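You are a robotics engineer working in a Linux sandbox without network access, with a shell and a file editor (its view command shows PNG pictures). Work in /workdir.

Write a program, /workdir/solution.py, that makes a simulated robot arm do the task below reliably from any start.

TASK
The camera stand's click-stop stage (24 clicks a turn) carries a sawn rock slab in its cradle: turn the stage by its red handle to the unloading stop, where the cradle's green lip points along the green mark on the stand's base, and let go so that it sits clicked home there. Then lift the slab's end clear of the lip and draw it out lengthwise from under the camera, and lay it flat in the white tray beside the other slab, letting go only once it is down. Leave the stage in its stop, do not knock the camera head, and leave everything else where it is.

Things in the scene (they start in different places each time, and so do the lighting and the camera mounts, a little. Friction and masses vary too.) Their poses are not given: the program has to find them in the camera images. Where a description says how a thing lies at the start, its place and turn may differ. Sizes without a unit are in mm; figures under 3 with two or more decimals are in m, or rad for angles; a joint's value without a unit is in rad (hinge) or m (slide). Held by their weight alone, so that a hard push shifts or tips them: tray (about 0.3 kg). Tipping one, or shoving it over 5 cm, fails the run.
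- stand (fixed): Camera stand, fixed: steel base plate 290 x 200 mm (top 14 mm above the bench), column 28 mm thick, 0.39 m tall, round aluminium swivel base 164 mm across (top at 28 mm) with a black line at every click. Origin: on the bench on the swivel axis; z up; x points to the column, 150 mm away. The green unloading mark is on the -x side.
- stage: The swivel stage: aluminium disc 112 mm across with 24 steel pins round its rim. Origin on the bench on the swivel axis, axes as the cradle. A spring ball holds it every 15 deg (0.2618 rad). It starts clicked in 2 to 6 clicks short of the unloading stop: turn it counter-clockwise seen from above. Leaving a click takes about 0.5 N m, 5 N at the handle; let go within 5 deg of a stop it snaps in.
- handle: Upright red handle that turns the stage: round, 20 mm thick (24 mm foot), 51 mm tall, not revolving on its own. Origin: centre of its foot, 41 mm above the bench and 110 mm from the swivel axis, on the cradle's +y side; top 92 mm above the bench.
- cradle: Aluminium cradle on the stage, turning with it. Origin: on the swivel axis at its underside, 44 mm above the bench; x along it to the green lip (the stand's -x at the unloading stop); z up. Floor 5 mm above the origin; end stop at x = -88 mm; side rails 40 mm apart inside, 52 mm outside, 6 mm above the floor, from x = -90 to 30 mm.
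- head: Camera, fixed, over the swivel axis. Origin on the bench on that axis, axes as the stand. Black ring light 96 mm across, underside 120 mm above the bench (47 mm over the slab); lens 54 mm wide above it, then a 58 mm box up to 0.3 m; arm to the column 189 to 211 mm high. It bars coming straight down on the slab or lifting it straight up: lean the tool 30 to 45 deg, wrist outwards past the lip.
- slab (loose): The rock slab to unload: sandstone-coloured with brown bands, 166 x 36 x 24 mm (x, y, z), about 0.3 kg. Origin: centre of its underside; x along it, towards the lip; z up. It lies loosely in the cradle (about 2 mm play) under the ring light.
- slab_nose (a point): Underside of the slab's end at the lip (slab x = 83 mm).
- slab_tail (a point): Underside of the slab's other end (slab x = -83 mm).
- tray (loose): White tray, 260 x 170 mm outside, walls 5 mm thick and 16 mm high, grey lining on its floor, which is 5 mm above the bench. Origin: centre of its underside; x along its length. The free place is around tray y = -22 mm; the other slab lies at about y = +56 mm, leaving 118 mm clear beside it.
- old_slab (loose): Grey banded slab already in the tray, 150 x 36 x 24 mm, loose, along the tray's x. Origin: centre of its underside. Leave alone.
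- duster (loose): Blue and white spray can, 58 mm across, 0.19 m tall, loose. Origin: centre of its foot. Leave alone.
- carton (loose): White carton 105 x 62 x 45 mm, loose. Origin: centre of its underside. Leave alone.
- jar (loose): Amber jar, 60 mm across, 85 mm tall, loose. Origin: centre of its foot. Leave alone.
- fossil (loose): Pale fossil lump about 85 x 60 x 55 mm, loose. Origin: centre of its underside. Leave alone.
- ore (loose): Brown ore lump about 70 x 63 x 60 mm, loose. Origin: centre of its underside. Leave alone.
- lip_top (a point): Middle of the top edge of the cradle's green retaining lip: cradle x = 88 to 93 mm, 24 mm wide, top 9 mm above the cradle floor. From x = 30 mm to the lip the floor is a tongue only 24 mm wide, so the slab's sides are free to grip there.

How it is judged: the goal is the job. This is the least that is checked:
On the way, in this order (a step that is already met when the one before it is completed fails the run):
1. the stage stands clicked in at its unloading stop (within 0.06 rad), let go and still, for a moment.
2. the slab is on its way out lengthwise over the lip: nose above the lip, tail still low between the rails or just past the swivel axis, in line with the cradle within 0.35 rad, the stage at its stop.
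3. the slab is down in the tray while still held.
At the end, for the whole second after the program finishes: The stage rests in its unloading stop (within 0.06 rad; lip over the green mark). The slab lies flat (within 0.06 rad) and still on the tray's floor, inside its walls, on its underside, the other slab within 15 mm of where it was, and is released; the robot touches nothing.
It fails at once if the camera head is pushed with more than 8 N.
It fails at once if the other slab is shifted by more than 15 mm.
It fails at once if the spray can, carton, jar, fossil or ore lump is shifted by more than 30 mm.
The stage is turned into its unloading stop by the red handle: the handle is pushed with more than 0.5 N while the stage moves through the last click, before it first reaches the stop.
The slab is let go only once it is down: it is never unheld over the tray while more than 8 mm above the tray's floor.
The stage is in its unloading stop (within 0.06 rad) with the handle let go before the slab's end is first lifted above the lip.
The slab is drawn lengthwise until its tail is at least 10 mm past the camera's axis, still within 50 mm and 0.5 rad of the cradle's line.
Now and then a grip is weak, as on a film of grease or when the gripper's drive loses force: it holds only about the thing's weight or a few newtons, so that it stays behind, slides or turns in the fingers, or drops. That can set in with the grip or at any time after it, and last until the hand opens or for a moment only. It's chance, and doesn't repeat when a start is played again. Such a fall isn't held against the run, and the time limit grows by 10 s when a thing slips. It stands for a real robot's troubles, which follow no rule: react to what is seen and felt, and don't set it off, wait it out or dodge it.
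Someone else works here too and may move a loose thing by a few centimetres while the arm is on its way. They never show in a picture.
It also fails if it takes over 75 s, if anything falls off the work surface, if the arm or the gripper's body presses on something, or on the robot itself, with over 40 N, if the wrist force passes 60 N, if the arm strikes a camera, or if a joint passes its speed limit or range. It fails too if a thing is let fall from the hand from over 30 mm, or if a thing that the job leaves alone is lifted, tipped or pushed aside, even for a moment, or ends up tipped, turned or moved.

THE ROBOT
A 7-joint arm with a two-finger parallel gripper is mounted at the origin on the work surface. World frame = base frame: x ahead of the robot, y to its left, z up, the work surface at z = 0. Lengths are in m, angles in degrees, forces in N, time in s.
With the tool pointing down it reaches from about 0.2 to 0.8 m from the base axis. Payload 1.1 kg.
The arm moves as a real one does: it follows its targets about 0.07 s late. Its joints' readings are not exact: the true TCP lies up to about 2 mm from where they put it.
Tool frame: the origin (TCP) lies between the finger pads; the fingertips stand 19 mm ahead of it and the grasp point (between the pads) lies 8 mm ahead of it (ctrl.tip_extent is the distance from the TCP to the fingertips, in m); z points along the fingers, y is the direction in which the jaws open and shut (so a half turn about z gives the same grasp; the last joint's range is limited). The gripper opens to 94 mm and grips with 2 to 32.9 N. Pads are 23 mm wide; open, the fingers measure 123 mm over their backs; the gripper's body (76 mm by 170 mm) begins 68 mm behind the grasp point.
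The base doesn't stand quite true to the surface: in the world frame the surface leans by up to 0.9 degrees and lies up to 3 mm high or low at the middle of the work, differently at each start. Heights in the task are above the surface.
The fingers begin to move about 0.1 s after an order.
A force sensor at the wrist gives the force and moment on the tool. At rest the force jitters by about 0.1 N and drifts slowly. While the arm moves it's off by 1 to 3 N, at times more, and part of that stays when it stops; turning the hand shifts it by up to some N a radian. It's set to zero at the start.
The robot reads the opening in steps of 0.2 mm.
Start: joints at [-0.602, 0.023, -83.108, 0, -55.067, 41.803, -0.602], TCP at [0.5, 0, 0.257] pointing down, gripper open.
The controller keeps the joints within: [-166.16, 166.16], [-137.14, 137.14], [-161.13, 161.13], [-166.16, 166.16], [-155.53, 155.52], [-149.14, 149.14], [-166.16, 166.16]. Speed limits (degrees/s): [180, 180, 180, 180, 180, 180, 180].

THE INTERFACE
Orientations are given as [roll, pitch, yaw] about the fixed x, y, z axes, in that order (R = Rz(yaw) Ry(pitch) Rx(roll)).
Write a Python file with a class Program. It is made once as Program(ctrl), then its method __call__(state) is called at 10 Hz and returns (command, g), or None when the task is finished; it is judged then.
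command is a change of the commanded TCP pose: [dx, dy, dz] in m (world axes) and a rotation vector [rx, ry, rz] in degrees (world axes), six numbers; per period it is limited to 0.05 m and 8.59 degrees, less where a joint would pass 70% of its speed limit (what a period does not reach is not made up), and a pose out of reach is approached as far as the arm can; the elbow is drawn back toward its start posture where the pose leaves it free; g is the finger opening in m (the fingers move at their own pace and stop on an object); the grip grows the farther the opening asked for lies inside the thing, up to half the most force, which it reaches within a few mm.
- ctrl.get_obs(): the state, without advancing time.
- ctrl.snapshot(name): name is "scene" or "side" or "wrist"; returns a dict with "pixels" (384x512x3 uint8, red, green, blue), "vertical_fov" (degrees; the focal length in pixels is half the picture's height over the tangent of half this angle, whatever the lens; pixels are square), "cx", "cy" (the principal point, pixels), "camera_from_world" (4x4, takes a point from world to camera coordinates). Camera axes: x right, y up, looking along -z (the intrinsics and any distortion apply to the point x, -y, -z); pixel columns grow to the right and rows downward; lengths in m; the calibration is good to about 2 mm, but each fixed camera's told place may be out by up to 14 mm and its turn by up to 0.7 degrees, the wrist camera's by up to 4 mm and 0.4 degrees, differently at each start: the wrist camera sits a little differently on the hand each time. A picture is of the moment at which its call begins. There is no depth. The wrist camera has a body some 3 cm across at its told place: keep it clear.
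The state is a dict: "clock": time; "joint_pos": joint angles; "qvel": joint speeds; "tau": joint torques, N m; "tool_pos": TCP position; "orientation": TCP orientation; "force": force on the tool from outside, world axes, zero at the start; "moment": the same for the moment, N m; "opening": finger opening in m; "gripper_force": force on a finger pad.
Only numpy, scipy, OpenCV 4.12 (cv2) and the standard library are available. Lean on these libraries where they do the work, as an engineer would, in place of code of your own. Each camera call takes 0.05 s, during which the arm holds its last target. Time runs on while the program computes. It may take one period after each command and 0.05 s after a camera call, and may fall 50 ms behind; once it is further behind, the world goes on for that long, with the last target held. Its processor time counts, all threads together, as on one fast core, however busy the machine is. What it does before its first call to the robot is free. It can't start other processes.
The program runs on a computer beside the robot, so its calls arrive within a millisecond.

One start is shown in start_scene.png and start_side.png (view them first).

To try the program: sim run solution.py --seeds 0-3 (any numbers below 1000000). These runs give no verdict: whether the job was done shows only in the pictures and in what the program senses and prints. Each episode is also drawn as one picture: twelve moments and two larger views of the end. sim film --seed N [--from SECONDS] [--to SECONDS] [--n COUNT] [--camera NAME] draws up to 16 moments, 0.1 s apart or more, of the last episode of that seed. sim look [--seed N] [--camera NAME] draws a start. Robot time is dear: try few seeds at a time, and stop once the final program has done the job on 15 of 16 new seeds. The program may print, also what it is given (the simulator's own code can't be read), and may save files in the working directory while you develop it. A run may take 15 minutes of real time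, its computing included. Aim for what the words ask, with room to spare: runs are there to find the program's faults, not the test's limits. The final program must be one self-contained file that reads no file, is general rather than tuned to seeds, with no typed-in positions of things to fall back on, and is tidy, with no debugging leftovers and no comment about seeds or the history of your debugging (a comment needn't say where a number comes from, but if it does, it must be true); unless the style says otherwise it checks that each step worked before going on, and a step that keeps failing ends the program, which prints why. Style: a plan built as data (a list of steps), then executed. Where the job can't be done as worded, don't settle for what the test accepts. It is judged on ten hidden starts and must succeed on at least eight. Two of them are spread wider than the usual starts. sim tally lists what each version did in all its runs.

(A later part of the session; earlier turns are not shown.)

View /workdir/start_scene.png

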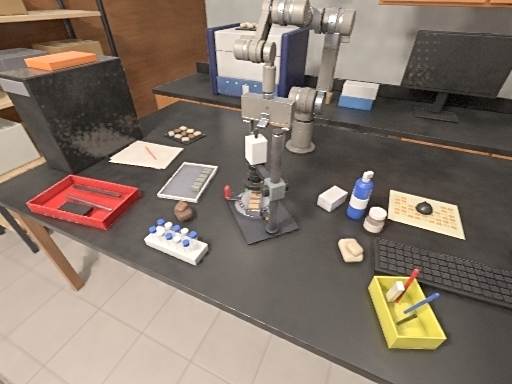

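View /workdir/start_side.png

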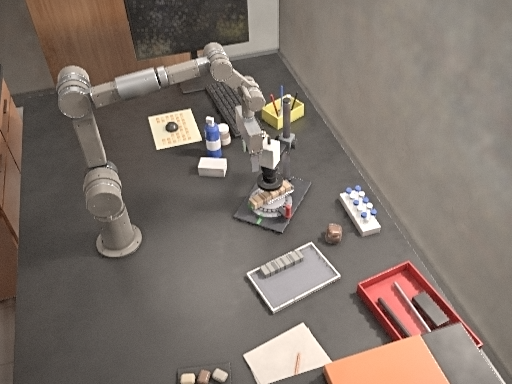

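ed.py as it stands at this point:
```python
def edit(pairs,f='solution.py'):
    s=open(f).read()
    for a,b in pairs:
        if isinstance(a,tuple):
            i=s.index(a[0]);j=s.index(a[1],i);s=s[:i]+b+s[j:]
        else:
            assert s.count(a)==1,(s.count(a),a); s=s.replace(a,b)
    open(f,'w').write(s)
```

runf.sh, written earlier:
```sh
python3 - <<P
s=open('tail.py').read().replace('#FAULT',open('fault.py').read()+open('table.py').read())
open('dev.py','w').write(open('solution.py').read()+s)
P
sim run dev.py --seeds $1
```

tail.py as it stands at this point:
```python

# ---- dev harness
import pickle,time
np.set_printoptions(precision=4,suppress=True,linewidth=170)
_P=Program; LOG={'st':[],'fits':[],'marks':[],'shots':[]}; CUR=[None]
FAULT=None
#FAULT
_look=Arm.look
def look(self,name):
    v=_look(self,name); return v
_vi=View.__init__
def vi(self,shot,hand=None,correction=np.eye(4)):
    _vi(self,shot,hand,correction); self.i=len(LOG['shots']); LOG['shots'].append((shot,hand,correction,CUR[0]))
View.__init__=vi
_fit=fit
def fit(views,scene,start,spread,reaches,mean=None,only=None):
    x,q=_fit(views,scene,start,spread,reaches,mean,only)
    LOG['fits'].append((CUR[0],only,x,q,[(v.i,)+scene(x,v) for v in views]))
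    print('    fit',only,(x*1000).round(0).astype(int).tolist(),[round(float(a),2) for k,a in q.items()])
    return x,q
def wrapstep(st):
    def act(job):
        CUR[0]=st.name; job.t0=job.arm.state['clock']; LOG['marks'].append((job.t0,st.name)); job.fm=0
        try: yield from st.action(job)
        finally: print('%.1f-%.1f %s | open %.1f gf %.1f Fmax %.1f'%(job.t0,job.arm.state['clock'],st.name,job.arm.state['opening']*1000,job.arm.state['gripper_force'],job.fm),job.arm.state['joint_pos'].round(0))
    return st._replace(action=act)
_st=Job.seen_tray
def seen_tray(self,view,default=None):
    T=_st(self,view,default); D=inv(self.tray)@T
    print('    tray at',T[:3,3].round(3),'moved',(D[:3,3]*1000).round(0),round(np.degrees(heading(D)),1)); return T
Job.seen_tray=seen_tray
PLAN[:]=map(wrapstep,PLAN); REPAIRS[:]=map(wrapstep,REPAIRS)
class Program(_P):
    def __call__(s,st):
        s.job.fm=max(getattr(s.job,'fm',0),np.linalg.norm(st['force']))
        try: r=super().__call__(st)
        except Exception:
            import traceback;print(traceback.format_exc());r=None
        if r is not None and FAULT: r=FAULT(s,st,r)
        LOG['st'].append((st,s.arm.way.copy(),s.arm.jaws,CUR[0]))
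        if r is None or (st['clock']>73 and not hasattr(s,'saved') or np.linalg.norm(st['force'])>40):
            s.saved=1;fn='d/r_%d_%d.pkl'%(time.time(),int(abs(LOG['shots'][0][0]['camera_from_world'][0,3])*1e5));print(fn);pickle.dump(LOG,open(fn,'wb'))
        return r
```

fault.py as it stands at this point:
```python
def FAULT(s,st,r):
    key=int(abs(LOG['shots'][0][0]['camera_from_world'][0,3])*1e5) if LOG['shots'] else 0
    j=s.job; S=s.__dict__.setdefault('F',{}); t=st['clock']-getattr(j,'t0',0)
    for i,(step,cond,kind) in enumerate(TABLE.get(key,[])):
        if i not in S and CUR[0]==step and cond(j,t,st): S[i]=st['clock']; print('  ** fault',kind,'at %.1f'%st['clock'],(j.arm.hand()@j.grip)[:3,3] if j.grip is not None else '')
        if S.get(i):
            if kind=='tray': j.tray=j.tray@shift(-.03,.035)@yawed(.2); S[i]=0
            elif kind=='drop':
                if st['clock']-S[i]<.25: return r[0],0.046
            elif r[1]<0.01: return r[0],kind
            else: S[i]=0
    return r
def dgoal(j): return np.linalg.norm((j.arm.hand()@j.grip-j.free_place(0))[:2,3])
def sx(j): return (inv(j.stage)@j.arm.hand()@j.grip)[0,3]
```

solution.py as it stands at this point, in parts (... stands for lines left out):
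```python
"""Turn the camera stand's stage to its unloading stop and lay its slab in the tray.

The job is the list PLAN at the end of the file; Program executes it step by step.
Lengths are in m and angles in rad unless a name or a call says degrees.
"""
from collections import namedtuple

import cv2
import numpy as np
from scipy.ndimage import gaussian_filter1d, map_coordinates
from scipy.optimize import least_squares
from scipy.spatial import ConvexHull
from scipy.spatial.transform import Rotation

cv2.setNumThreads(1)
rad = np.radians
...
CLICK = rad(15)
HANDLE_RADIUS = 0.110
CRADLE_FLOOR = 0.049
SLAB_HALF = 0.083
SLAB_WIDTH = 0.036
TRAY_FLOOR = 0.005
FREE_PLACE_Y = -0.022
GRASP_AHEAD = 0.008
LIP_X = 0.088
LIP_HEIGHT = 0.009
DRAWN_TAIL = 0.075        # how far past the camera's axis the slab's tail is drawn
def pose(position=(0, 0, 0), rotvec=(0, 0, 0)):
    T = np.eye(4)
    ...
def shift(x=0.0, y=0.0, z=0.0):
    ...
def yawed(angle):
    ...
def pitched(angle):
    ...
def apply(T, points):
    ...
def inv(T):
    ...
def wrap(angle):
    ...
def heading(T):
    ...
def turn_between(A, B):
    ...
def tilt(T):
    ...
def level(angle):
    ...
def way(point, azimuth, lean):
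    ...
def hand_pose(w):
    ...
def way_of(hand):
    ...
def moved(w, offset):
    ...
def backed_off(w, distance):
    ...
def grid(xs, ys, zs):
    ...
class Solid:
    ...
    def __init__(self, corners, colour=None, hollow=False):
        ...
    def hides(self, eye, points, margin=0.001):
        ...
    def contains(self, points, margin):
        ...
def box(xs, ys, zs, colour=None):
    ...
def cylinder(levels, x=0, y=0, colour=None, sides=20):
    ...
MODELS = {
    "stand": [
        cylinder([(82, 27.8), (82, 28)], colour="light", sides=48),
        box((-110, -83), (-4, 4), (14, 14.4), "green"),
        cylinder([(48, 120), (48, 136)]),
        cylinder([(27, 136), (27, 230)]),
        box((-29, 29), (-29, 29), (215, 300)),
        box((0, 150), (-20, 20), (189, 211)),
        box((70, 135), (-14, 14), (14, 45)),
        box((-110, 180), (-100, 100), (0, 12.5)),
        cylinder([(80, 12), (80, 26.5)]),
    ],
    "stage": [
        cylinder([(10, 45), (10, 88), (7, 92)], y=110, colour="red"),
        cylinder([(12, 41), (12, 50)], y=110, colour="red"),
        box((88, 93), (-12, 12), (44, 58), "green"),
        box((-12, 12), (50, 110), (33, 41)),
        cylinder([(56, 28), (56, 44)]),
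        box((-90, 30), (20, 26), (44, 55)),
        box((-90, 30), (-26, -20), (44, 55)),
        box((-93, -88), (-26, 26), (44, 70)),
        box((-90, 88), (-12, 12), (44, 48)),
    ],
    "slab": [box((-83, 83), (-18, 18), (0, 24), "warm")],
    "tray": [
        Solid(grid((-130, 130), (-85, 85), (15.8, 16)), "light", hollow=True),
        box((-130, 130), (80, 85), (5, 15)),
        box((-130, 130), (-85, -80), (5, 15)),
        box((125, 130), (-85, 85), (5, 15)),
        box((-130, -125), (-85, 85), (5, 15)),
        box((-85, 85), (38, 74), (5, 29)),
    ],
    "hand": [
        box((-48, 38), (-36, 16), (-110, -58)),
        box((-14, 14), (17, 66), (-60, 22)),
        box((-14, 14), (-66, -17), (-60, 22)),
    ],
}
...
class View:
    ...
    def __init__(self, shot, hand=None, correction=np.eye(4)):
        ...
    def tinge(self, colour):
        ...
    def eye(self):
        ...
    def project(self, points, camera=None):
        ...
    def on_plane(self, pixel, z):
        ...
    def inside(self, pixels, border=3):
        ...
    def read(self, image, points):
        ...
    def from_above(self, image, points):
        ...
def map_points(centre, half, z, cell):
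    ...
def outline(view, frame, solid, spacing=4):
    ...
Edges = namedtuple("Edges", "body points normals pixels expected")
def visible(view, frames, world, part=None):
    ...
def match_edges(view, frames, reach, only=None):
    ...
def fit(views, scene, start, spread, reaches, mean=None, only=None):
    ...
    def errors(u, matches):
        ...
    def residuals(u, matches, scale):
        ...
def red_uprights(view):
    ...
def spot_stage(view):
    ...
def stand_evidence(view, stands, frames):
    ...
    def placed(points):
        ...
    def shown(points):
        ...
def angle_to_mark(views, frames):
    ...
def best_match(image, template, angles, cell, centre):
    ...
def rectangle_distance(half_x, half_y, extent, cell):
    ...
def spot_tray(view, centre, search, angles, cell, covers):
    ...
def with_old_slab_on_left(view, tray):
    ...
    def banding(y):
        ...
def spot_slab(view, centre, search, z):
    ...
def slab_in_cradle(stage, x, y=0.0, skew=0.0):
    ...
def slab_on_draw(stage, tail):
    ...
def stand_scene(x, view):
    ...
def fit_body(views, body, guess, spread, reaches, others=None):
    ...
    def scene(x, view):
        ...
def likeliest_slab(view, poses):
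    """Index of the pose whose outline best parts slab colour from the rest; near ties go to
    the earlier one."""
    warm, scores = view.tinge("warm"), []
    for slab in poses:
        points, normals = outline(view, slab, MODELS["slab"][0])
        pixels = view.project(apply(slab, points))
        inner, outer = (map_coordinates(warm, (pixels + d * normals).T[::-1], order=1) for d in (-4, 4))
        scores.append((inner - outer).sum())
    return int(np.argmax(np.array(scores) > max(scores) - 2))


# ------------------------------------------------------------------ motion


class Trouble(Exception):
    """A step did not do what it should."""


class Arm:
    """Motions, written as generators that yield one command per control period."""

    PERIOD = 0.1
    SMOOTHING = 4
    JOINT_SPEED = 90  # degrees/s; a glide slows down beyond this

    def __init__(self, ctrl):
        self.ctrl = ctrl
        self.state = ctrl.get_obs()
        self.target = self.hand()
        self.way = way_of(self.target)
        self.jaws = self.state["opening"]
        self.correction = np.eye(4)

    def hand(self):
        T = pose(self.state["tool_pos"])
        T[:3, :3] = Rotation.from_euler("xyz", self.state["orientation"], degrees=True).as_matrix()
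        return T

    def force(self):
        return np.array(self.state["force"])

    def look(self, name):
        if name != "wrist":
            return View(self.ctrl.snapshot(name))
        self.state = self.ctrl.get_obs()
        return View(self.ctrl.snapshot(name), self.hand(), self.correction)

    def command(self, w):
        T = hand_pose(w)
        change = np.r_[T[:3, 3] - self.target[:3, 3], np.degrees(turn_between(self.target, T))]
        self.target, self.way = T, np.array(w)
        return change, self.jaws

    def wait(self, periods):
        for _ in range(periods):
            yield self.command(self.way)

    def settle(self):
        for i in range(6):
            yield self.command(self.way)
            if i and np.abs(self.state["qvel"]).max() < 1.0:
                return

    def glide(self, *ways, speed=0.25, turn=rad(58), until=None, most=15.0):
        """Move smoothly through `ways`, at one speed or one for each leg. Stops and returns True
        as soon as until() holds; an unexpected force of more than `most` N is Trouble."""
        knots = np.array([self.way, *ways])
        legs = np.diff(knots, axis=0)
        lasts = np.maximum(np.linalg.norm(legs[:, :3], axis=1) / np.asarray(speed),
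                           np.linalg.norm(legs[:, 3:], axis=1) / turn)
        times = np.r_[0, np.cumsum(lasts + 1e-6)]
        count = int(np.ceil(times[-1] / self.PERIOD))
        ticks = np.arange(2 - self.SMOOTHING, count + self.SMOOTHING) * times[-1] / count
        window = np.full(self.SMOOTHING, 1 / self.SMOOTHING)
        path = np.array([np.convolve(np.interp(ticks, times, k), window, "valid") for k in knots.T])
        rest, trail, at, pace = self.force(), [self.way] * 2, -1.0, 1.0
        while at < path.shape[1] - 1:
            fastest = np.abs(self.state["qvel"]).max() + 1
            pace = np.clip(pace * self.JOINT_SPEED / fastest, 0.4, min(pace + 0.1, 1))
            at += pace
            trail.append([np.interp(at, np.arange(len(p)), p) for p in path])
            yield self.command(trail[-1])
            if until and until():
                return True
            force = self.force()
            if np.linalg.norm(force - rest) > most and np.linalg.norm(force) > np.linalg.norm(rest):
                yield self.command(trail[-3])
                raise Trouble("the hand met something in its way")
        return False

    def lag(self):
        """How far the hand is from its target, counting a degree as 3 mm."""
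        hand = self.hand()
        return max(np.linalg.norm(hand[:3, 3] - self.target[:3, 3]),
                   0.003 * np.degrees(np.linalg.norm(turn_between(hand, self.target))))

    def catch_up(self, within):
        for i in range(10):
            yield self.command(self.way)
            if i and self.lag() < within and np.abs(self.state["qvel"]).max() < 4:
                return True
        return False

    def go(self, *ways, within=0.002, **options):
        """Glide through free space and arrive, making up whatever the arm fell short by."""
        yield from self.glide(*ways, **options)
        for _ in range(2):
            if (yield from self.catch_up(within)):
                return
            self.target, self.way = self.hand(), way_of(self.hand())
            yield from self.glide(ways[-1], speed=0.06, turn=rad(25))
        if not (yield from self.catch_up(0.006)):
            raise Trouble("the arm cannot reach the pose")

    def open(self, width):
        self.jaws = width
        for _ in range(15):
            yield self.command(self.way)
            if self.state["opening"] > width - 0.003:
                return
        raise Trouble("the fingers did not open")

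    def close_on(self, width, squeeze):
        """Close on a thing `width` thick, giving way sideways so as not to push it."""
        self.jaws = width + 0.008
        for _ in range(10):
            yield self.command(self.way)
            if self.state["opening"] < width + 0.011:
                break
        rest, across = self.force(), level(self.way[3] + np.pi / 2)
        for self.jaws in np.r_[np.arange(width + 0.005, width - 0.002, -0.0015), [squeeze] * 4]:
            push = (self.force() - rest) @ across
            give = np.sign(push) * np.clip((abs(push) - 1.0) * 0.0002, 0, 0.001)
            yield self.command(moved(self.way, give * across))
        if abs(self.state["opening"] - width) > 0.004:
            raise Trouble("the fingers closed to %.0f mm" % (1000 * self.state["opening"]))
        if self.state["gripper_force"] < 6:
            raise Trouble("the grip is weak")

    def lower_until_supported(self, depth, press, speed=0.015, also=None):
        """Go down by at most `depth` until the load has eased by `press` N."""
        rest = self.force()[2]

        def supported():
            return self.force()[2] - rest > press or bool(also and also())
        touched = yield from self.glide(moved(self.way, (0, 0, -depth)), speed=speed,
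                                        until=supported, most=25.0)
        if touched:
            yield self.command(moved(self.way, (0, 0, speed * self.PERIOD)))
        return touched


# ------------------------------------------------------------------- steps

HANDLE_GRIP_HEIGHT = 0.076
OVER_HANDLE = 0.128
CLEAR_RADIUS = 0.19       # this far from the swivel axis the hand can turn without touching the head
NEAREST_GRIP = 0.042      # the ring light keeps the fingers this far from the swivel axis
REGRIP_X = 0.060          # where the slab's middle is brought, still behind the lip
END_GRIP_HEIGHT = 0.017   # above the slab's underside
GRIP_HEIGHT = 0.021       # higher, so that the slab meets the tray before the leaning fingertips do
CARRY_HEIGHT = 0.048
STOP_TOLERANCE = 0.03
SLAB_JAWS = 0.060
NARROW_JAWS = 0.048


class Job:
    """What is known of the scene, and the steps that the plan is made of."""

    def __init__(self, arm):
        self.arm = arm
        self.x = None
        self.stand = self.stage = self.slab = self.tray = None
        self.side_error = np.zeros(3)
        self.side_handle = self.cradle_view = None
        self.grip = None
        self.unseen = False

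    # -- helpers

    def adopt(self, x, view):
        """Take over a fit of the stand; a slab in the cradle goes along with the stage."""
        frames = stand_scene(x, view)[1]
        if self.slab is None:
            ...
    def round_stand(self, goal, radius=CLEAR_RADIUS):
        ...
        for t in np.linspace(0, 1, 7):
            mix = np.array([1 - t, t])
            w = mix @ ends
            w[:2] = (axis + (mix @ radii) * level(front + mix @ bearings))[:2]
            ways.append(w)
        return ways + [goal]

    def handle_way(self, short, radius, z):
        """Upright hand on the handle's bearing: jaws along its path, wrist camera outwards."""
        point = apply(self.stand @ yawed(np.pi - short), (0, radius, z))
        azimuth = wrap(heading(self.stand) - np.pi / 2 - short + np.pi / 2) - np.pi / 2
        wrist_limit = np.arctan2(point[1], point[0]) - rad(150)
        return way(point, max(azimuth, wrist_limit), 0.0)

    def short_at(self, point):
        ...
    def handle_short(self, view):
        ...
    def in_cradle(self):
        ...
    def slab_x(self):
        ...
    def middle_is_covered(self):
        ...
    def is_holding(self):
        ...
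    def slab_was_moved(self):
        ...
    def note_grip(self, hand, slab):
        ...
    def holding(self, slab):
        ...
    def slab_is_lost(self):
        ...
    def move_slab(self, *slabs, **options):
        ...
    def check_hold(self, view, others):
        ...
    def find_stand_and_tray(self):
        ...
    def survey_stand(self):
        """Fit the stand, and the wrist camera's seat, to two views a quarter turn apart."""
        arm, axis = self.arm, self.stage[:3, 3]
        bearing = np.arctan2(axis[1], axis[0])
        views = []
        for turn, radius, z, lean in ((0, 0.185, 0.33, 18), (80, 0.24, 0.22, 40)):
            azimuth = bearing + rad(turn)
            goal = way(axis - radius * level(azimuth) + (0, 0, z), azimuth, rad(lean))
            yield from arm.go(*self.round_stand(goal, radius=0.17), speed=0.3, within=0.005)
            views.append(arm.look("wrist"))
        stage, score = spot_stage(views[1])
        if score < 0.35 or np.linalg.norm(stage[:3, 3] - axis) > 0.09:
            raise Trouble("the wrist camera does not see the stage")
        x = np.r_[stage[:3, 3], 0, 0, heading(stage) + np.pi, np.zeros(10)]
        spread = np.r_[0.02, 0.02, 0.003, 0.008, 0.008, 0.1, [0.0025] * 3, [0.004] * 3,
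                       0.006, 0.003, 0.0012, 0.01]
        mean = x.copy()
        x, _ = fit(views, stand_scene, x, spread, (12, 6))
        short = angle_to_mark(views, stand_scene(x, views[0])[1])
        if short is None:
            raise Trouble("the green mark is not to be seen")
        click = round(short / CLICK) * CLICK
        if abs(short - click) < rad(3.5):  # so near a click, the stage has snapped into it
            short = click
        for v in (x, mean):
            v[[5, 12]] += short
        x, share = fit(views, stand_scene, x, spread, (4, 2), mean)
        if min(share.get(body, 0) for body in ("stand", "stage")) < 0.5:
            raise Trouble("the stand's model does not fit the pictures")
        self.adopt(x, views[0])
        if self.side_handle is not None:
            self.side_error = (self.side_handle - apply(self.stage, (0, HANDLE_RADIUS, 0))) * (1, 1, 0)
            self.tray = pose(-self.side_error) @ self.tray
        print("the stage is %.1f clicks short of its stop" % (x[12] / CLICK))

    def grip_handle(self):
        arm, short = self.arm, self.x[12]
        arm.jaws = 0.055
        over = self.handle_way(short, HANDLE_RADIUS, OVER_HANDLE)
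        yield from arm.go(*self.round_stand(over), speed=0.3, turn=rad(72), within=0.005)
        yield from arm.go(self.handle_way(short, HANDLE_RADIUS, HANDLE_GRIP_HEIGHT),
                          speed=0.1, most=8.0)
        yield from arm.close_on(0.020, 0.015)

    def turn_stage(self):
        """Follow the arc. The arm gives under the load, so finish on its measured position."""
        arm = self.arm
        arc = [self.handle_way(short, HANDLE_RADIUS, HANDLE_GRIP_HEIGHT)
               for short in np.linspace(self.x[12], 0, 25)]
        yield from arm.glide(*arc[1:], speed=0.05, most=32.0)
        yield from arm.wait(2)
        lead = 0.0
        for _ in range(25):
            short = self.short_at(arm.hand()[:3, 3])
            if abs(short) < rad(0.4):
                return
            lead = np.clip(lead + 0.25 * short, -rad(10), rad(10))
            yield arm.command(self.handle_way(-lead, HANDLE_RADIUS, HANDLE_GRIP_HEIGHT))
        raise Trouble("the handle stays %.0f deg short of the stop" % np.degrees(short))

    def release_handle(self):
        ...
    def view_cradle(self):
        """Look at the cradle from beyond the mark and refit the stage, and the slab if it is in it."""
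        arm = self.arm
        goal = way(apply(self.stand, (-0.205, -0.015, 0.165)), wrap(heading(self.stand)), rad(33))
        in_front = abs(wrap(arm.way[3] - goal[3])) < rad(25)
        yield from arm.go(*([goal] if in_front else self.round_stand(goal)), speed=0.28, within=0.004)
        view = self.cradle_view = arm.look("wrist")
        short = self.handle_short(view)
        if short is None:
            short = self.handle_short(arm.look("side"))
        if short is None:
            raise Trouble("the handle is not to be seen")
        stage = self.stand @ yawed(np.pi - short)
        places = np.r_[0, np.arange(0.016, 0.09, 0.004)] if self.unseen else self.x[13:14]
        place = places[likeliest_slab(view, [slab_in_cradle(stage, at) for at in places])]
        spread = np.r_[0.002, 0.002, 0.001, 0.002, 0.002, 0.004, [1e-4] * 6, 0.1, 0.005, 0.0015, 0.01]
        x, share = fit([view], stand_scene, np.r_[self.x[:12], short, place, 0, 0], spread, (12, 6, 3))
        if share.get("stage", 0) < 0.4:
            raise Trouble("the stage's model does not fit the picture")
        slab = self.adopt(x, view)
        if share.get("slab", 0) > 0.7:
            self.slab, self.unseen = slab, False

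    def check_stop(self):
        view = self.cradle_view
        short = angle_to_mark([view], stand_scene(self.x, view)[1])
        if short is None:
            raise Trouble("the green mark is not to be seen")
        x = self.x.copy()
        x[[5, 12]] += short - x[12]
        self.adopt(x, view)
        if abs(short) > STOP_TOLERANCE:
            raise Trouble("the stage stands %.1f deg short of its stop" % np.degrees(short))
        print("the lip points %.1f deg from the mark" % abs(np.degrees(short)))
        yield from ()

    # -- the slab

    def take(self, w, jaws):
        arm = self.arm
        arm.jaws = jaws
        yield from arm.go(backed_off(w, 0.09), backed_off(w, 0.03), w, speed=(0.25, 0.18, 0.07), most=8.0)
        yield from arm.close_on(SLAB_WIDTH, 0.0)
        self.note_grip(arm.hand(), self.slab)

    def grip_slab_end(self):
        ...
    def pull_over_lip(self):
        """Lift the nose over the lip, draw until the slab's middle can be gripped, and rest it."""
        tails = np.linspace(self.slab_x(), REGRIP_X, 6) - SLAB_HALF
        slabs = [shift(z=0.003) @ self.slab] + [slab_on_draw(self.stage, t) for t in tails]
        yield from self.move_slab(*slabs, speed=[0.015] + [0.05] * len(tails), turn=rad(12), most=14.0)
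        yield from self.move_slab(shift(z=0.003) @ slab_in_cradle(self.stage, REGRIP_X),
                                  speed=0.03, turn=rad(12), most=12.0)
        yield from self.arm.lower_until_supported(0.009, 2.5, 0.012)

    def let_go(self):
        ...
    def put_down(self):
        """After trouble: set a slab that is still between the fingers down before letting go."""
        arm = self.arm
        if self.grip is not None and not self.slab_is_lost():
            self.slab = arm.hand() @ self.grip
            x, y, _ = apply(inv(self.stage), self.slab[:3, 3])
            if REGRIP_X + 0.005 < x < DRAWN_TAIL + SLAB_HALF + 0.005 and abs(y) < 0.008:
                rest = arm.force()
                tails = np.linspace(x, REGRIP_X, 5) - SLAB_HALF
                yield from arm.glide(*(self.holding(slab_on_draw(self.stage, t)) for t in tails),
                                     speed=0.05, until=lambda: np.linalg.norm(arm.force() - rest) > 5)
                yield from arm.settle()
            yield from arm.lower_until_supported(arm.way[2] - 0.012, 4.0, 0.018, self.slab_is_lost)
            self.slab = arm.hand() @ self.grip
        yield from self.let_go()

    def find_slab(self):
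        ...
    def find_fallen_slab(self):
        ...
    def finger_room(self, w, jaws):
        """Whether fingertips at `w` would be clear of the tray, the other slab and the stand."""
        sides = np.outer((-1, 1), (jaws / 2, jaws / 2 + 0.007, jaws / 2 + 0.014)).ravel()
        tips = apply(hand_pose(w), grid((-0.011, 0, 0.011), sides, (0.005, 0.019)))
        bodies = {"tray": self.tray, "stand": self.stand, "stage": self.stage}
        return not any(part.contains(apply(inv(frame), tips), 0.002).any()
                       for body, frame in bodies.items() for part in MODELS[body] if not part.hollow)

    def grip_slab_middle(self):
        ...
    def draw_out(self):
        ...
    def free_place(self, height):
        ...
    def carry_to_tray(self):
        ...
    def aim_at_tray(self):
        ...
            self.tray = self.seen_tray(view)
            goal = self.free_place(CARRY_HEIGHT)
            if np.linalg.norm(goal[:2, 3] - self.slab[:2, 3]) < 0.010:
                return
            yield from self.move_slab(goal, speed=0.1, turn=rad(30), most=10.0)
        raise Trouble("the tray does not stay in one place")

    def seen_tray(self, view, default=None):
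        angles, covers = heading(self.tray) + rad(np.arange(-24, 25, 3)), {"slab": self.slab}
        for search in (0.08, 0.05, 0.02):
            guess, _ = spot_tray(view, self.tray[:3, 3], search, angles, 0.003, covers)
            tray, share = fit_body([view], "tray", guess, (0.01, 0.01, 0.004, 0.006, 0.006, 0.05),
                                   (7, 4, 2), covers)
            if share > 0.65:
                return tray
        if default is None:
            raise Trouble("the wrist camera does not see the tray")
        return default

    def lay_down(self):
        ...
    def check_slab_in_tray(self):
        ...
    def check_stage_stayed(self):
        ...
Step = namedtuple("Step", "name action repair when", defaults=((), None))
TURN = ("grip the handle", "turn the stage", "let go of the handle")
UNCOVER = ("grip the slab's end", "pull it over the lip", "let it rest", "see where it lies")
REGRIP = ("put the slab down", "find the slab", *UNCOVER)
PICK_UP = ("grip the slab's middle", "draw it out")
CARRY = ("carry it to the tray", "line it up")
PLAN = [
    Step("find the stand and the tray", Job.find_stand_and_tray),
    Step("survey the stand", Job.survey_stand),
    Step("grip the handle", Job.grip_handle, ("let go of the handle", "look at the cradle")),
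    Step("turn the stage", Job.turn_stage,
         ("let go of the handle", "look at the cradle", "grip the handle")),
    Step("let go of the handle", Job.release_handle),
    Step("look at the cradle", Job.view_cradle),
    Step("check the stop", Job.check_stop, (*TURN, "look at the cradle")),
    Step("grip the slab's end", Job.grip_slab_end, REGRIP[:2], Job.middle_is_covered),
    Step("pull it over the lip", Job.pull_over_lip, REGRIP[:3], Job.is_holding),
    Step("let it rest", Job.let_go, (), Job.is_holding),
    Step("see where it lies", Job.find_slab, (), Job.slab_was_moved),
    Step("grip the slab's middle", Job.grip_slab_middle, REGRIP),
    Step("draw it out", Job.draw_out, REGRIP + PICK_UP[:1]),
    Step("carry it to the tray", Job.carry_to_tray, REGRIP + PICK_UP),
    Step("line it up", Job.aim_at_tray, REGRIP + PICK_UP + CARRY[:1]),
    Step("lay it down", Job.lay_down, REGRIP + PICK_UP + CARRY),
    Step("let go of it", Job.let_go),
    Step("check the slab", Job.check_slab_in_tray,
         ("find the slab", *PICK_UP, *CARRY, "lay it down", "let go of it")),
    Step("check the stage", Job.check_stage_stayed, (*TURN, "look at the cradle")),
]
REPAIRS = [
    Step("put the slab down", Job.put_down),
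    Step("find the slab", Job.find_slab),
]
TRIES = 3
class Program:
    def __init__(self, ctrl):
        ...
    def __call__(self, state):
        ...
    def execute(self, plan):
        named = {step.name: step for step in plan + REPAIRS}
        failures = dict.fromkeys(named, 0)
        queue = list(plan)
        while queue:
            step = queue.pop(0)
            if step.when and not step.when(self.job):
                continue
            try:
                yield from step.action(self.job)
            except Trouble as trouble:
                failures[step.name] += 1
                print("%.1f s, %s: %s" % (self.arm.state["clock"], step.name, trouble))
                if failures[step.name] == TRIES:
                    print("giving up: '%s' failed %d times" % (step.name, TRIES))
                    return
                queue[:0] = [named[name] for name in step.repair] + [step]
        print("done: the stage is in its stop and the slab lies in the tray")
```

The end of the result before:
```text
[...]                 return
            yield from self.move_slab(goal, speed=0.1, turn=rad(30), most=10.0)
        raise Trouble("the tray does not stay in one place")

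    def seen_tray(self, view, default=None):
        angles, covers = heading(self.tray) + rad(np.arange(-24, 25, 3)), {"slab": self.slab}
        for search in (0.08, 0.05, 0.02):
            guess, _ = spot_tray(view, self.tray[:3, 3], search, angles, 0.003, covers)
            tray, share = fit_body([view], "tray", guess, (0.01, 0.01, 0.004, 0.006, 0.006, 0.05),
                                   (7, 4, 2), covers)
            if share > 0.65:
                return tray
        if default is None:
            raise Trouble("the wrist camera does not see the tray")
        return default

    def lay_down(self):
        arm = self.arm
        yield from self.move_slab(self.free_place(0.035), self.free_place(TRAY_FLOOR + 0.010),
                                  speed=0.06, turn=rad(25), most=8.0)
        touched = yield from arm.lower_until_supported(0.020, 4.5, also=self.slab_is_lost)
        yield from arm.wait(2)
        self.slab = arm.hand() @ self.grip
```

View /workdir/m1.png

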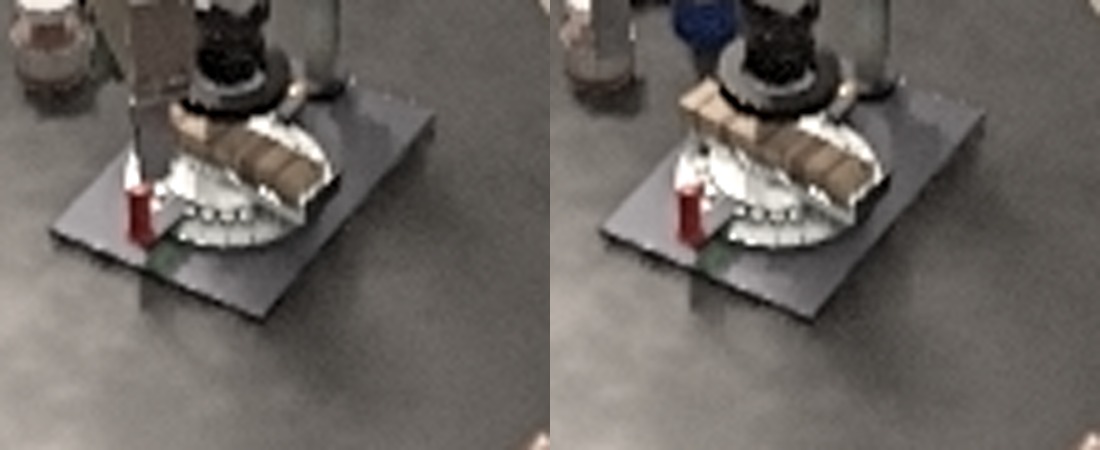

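```bash
cd /workdir; python3 - <<'E'
from ed import edit
import re
edit([
(('"""Turn the camera','from collections'),'''"""Turn the camera stand's stage to its unloading stop and lay its slab in the tray.

The job is the list PLAN near the end of the file; Program executes it step by step.
The side camera gives rough poses; outline models fitted to wrist pictures give exact ones.
The ring light covers the slab's middle, so the slab is first pulled a little way over the lip by
its end and then gripped at its middle, where it hangs in balance.
Lengths are in m and angles in rad unless marked otherwise.
"""
'''),
('''        for self.jaws in np.r_[np.arange(width + 0.005, width - 0.002, -0.0015), [squeeze] * 4]:
''','''        for jaws in np.r_[np.arange(width + 0.005, width - 0.002, -0.0015), [squeeze] * 4]:
            self.jaws = jaws
'''),
("        yield from ()\n",""),
("yield from step.action(self.job)\n","yield from step.action(self.job) or ()\n"),
("def handle_way(self, short, radius, z):","def handle_way(self, short, z):"),
("(0, radius, z))","(0, HANDLE_RADIUS, z))"),
("wrap(heading(self.stand) - np.pi / 2 - short + np.pi / 2) - np.pi / 2","wrap(heading(self.stand) - short) - np.pi / 2"),
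('''        arc = [self.handle_way(short, HANDLE_RADIUS, HANDLE_GRIP_HEIGHT)
               for short in np.linspace(self.x[12], 0, 25)]''','''        arc = [self.handle_way(a, HANDLE_GRIP_HEIGHT) for a in np.linspace(self.x[12], 0, 25)]'''),
("short, HANDLE_RADIUS, OVER_HANDLE","short, OVER_HANDLE"),
('''short, HANDLE_RADIUS, HANDLE_GRIP_HEIGHT),
                          speed=0.1''','''short, HANDLE_GRIP_HEIGHT), speed=0.1'''),
("-lead, HANDLE_RADIUS, ","-lead, "),
("        stage, score = spot_stage(views[1])\n","        stage, score = max(map(spot_stage, views), key=lambda found: found[1])\n"),
(('        self.x = None\n','    # -- helpers'),'''        self.x = None                   # the parameters of stand_scene
        self.stand = self.stage = self.slab = self.tray = None
        self.side_handle = None         # where the side camera first saw the handle
        self.side_error = np.zeros(3)   # by how much the side camera misplaces things
        self.cradle_view = None
        self.grip = None                # the slab's pose in the hand, while it is held
        self.unseen = False             # the slab has been let go and not looked at since

'''),
("        inner, outer = (map_coordinates(warm, (pixels + d * normals).T[::-1], order=1) for d in (-4, 4))\n","        inner, outer = (map_coordinates(warm, (pixels + d * normals).T[::-1], order=1)\n                        for d in (-4, 4))\n"),
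("            self.side_error = (self.side_handle - apply(self.stage, (0, HANDLE_RADIUS, 0))) * (1, 1, 0)\n","            handle = apply(self.stage, (0, HANDLE_RADIUS, 0))\n            self.side_error = (self.side_handle - handle) * (1, 1, 0)\n"),
('"""Look at the cradle from beyond the mark and refit the stage, and the slab if it is in it."""','"""Look at the cradle from beyond the mark; refit the stage and any slab in it."""'),
("        yield from arm.go(*([goal] if in_front else self.round_stand(goal)), speed=0.28, within=0.004)\n","        ways = [goal] if in_front else self.round_stand(goal)\n        yield from arm.go(*ways, speed=0.28, within=0.004)\n"),
('''0.004, [1e-4] * 6, 0.1, 0.005, 0.0015, 0.01]
        x, share = fit([view], stand_scene, np.r_[self.x[:12], short, place, 0, 0], spread, (12, 6, 3))''','''0.004, [1e-4] * 6,
                       0.1, 0.005, 0.0015, 0.01]
        start = np.r_[self.x[:12], short, place, 0, 0]
        x, share = fit([view], stand_scene, start, spread, (12, 6, 3))'''),
("w, speed=(0.25, 0.18, 0.07), most=8.0)","w,\n                          speed=(0.25, 0.18, 0.07), most=8.0)"),
("len(tails), turn=rad(12), most=14.0)","len(tails),\n                                  turn=rad(12), most=14.0)"),
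('''                yield from arm.glide(*(self.holding(slab_on_draw(self.stage, t)) for t in tails),
                                     speed=0.05, until''','''                ways = [self.holding(slab_on_draw(self.stage, t)) for t in tails]
                yield from arm.glide(*ways, speed=0.05,
                                     until'''),
(" for body, frame in bodies.items() for part in MODELS[body] if not part.hollow)"," for body, frame in bodies.items()\n                       for part in MODELS[body] if not part.hollow)"),
("    def seen_tray(self, view, default=None):\n",'''    def seen_tray(self, view, default=None):
        """The tray's pose in a wrist picture, sought near where it was last known."""
'''),
("    def take(self, w, jaws):\n",'''    def take(self, w, jaws):
        """Approach along the fingers and grip the slab."""
'''),
])
E
awk 'length>100{print FILENAME": "FNR": "length}' solution.py; sed -n '/def lay_down/,$p' solution.py; sim run solution.py --seeds 100-107
```

```text
solution.py: 670: 101
solution.py: 1032: 101
    def lay_down(self):
        arm = self.arm
        yield from self.move_slab(self.free_place(0.035), self.free_place(TRAY_FLOOR + 0.010),
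                                  speed=0.06, turn=rad(25), most=8.0)
        touched = yield from arm.lower_until_supported(0.020, 4.5, also=self.slab_is_lost)
        yield from arm.wait(2)
        self.slab = arm.hand() @ self.grip
        if self.slab_is_lost():
            raise Trouble("the slab slipped out of the fingers")
        if not touched:
            raise Trouble("the slab did not meet the tray's floor")

    def check_slab_in_tray(self):
        arm = self.arm
        azimuth = arm.way[3]
        point = self.slab[:3, 3] - 0.10 * level(azimuth) + (0, 0, 0.14)
        yield from arm.go(way(point, azimuth, rad(30)), within=0.005)
        view = arm.look("wrist")
        self.tray = self.seen_tray(view, default=self.tray)
        local = inv(self.tray) @ self.slab
        flat = self.tray @ shift(*local[:2, 3], TRAY_FLOOR) @ yawed(heading(local))
        slab, share = fit_body([view], "slab", flat, (0.01, 0.01, 0.004, 0.02, 0.05, 0.1),
                               (12, 6, 3), {"tray": self.tray})
        corners = apply(inv(self.tray) @ slab, grid((-SLAB_HALF, SLAB_HALF), (-0.018, 0.018), (0,)))
        if share < 0.55 or np.any(np.abs(corners - (0, 0, TRAY_FLOOR)) > (0.126, 0.081, 0.009)):
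            raise Trouble("the slab does not lie flat inside the tray")

    def check_stage_stayed(self):
        yield from self.arm.wait(1)
        short = self.handle_short(self.arm.look("side"))
        if short is None or abs(short) > CLICK / 2:
            yield from self.view_cradle()
            yield from self.check_stop()


# -------------------------------------------------------------------- plan

# A step runs if `when` holds. If it fails, the steps named in `repair` run and it is tried again.
Step = namedtuple("Step", "name action repair when", defaults=((), None))

TURN = ("grip the handle", "turn the stage", "let go of the handle")
UNCOVER = ("grip the slab's end", "pull it over the lip", "let it rest", "see where it lies")
REGRIP = ("put the slab down", "find the slab", *UNCOVER)
PICK_UP = ("grip the slab's middle", "draw it out")
CARRY = ("carry it to the tray", "line it up")

PLAN = [
    Step("find the stand and the tray", Job.find_stand_and_tray),
    Step("survey the stand", Job.survey_stand),
    Step("grip the handle", Job.grip_handle, ("let go of the handle", "look at the cradle")),
    Step("turn the stage", Job.turn_stage,
         ("let go of the handle", "look at the cradle", "grip the handle")),
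    Step("let go of the handle", Job.release_handle),
    Step("look at the cradle", Job.view_cradle),
    Step("check the stop", Job.check_stop, (*TURN, "look at the cradle")),
    Step("grip the slab's end", Job.grip_slab_end, REGRIP[:2], Job.middle_is_covered),
    Step("pull it over the lip", Job.pull_over_lip, REGRIP[:3], Job.is_holding),
    Step("let it rest", Job.let_go, (), Job.is_holding),
    Step("see where it lies", Job.find_slab, (), Job.slab_was_moved),
    Step("grip the slab's middle", Job.grip_slab_middle, REGRIP),
    Step("draw it out", Job.draw_out, REGRIP + PICK_UP[:1]),
    Step("carry it to the tray", Job.carry_to_tray, REGRIP + PICK_UP),
    Step("line it up", Job.aim_at_tray, REGRIP + PICK_UP + CARRY[:1]),
    Step("lay it down", Job.lay_down, REGRIP + PICK_UP + CARRY),
    Step("let go of it", Job.let_go),
    Step("check the slab", Job.check_slab_in_tray,
         ("find the slab", *PICK_UP, *CARRY, "lay it down", "let go of it")),
    Step("check the stage", Job.check_stage_stayed, (*TURN, "look at the cradle")),
]
REPAIRS = [
    Step("put the slab down", Job.put_down),
    Step("find the slab", Job.find_slab),
]
TRIES = 3


class Program:
    def __init__(self, ctrl):
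        self.arm = Arm(ctrl)
        self.job = Job(self.arm)
        self.commands = self.execute(PLAN)

    def __call__(self, state):
        self.arm.state = state
        return next(self.commands, None)

    def execute(self, plan):
        named = {step.name: step for step in plan + REPAIRS}
        failures = dict.fromkeys(named, 0)
        queue = list(plan)
        while queue:
            step = queue.pop(0)
            if step.when and not step.when(self.job):
                continue
            try:
                yield from step.action(self.job) or ()
            except Trouble as trouble:
                failures[step.name] += 1
                print("%.1f s, %s: %s" % (self.arm.state["clock"], step.name, trouble))
                if failures[step.name] == TRIES:
                    print("giving up: '%s' failed %d times" % (step.name, TRIES))
                    return
                queue[:0] = [named[name] for name in step.repair] + [step]
        print("done: the stage is in its stop and the slab lies in the tray")
seed 100: ran (41.08 s, 0.23 s of it while the program computed)
  peaks (forces smoothed over 0.04 s; joint_speed as a share of its limit): {'wrist_N': 20.62, 'joint_speed': 0.61}
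  printed:
    the stage is 4.0 clicks short of its stop
    the lip points 0.1 deg from the mark
    done: the stage is in its stop and the slab lies in the tray
seed 101: ran (39.69 s, 0.24 s of it while the program computed)
  peaks (forces smoothed over 0.04 s; joint_speed as a share of its limit): {'wrist_N': 21.23, 'joint_speed': 0.68}
  printed:
    the stage is 3.0 clicks short of its stop
    the lip points 0.2 deg from the mark
    done: the stage is in its stop and the slab lies in the tray
seed 102: ran (38.48 s, 0.23 s of it while the program computed)
  peaks (forces smoothed over 0.04 s; joint_speed as a share of its limit): {'wrist_N': 15.62, 'joint_speed': 0.64}
  printed:
    the stage is 2.0 clicks short of its stop
    the lip points 0.3 deg from the mark
    done: the stage is in its stop and the slab lies in the tray
seed 103: ran (42.86 s, 0.31 s of it while the program computed)
  peaks (forces smoothed over 0.04 s; joint_speed as a share of its limit): {'wrist_N': 20.86, 'joint_speed': 0.61}
  printed:
    the stage is 3.0 clicks short of its stop
    the lip points 0.1 deg from the mark
    done: the stage is in its stop and the slab lies in the tray
seed 104: ran (44.28 s, 0.42 s of it while the program computed)
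  peaks (forces smoothed over 0.04 s; joint_speed as a share of its limit): {'wrist_N': 15.82, 'joint_speed': 0.68}
  printed:
    the stage is 4.0 clicks short of its stop
    the lip points 0.2 deg from the mark
    done: the stage is in its stop and the slab lies in the tray
seed 105: ran (41.13 s, 0.28 s of it while the program computed)
  peaks (forces smoothed over 0.04 s; joint_speed as a share of its limit): {'wrist_N': 20.38, 'joint_speed': 0.68}
  printed:
    the stage is 4.0 clicks short of its stop
    the lip points 0.1 deg from the mark
    done: the stage is in its stop and the slab lies in the tray
seed 106: ran (42.66 s, 0.21 s of it while the program computed)
  peaks (forces smoothed over 0.04 s; joint_speed as a share of its limit): {'wrist_N': 18.12, 'joint_speed': 0.58}
  printed:
    the stage is 6.0 clicks short of its stop
    the lip points 0.3 deg from the mark
    done: the stage is in its stop and the slab lies in the tray
seed 107: ran (40.1 s, 0.1 s of it while the program computed)
  peaks (forces smoothed over 0.04 s; joint_speed as a share of its limit): {'wrist_N': 22.01, 'joint_speed': 0.68}
  printed:
    the stage is 2.0 clicks short of its stop
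    the lip points 0.0 deg from the mark
    done: the stage is in its stop and the slab lies in the tray
seed 100 drawn, picture: /workdir/pics/film_55_100.png
seed 101 drawn, picture: /workdir/pics/film_55_101.png
seed 102 drawn, picture: /workdir/pics/film_55_102.png
seed 103 drawn, picture: /workdir/pics/film_55_103.png
seed 104 drawn, picture: /workdir/pics/film_55_104.png
seed 105 drawn, picture: /workdir/pics/film_55_105.png
seed 106 drawn, picture: /workdir/pics/film_55_106.png
seed 107 drawn, picture: /workdir/pics/film_55_107.png
8 run
```

```bash
cd /workdir; python3 - <<'E'
from ed import edit
edit([("            yield from self.check_stop()\n","            self.check_stop()\n"),
("        corners = apply(inv(self.tray) @ slab, grid((-SLAB_HALF, SLAB_HALF), (-0.018, 0.018), (0,)))\n","        underside = grid((-SLAB_HALF, SLAB_HALF), (-SLAB_WIDTH / 2, SLAB_WIDTH / 2), (0,))\n        corners = apply(inv(self.tray) @ slab, underside)\n")])
s=open('tail.py').read().replace("yield from st.action(job)","yield from st.action(job) or ()");open('tail.py','w').write(s)
s=open('fault.py').read().replace("            if kind=='tray':","            if kind=='side': j.side_error=j.side_error+.3; S[i]=0\n            elif kind=='tray':");open('fault.py','w').write(s)
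E
wc -l solution.py; grep -E "^(def|class) " solution.py | sort | uniq -d; awk 'length>100{print FNR": "$0}' solution.py
cat > table.py <<'E'
TABLE={52377:[('let go of it',lambda j,t,st:True,'side')],
54045:[('carry it to the tray',lambda j,t,st:dgoal(j)<0.105,'drop')]}
E
bash runf.sh 3,13 > o.txt;  grep -E "^seed.*:|peaks| s, |done|giving|fault|d/r_|clicks|lip p|Error|check the stage" o.txt | cut -c1-150
python3 - <<'E'
import cv2,numpy as np
ims=[cv2.resize(cv2.imread('pics/film_55_%d.png'%s)[675:],None,fx=.8,fy=.8) for s in range(100,108)]
cv2.imwrite('m2.png',np.vstack([np.hstack(ims[i:i+2]) for i in range(0,8,2)]))
E
```

View /workdir/m2.png

```text
1191 solution.py
670: CLEAR_RADIUS = 0.19       # this far from the swivel axis the hand can turn without touching the head
1032:         """Draw the slab lengthwise from under the camera; one that fell elsewhere is just lifted."""
seed 3: ran (49.44 s, 0.44 s of it while the program computed)
  peaks (forces smoothed over 0.04 s; joint_speed as a share of its limit): {'wrist_N': 20.03, 'joint_speed': 0.64}
    the stage is 6.0 clicks short of its stop
    the lip points 0.3 deg from the mark
      ** fault drop at 33.7 [ 0.5036 -0.3095  0.0639]
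    33.9 s, carry it to the tray: the slab slipped out of the fingers
    47.9-48.1 check the stage | open 47.9 gf 0.0 Fmax 0.4 [-63.  12. -89.  30. -45.  29. -84.]
    done: the stage is in its stop and the slab lies in the tray
    d/r_1799226014_54045.pkl
seed 13: ran (44.63 s, 0.23 s of it while the program computed)
  peaks (forces smoothed over 0.04 s; joint_speed as a share of its limit): {'wrist_N': 15.69, 'joint_speed': 0.6}
    the stage is 6.5 clicks short of its stop
    the lip points 0.0 deg from the mark
      ** fault side at 39.4 [ 0.5052 -0.2933  0.0055]
    the lip points 0.1 deg from the mark
    41.3-43.2 check the stage | open 47.9 gf 0.0 Fmax 2.6 [ -24.  -21. -118.   32.  -53.   18.  -72.]
    done: the stage is in its stop and the slab lies in the tray
    d/r_1799225995_52377.pkl
seed 3 drawn, picture: /workdir/pics/film_57_3.png
seed 13 drawn, picture: /workdir/pics/film_57_13.png
```

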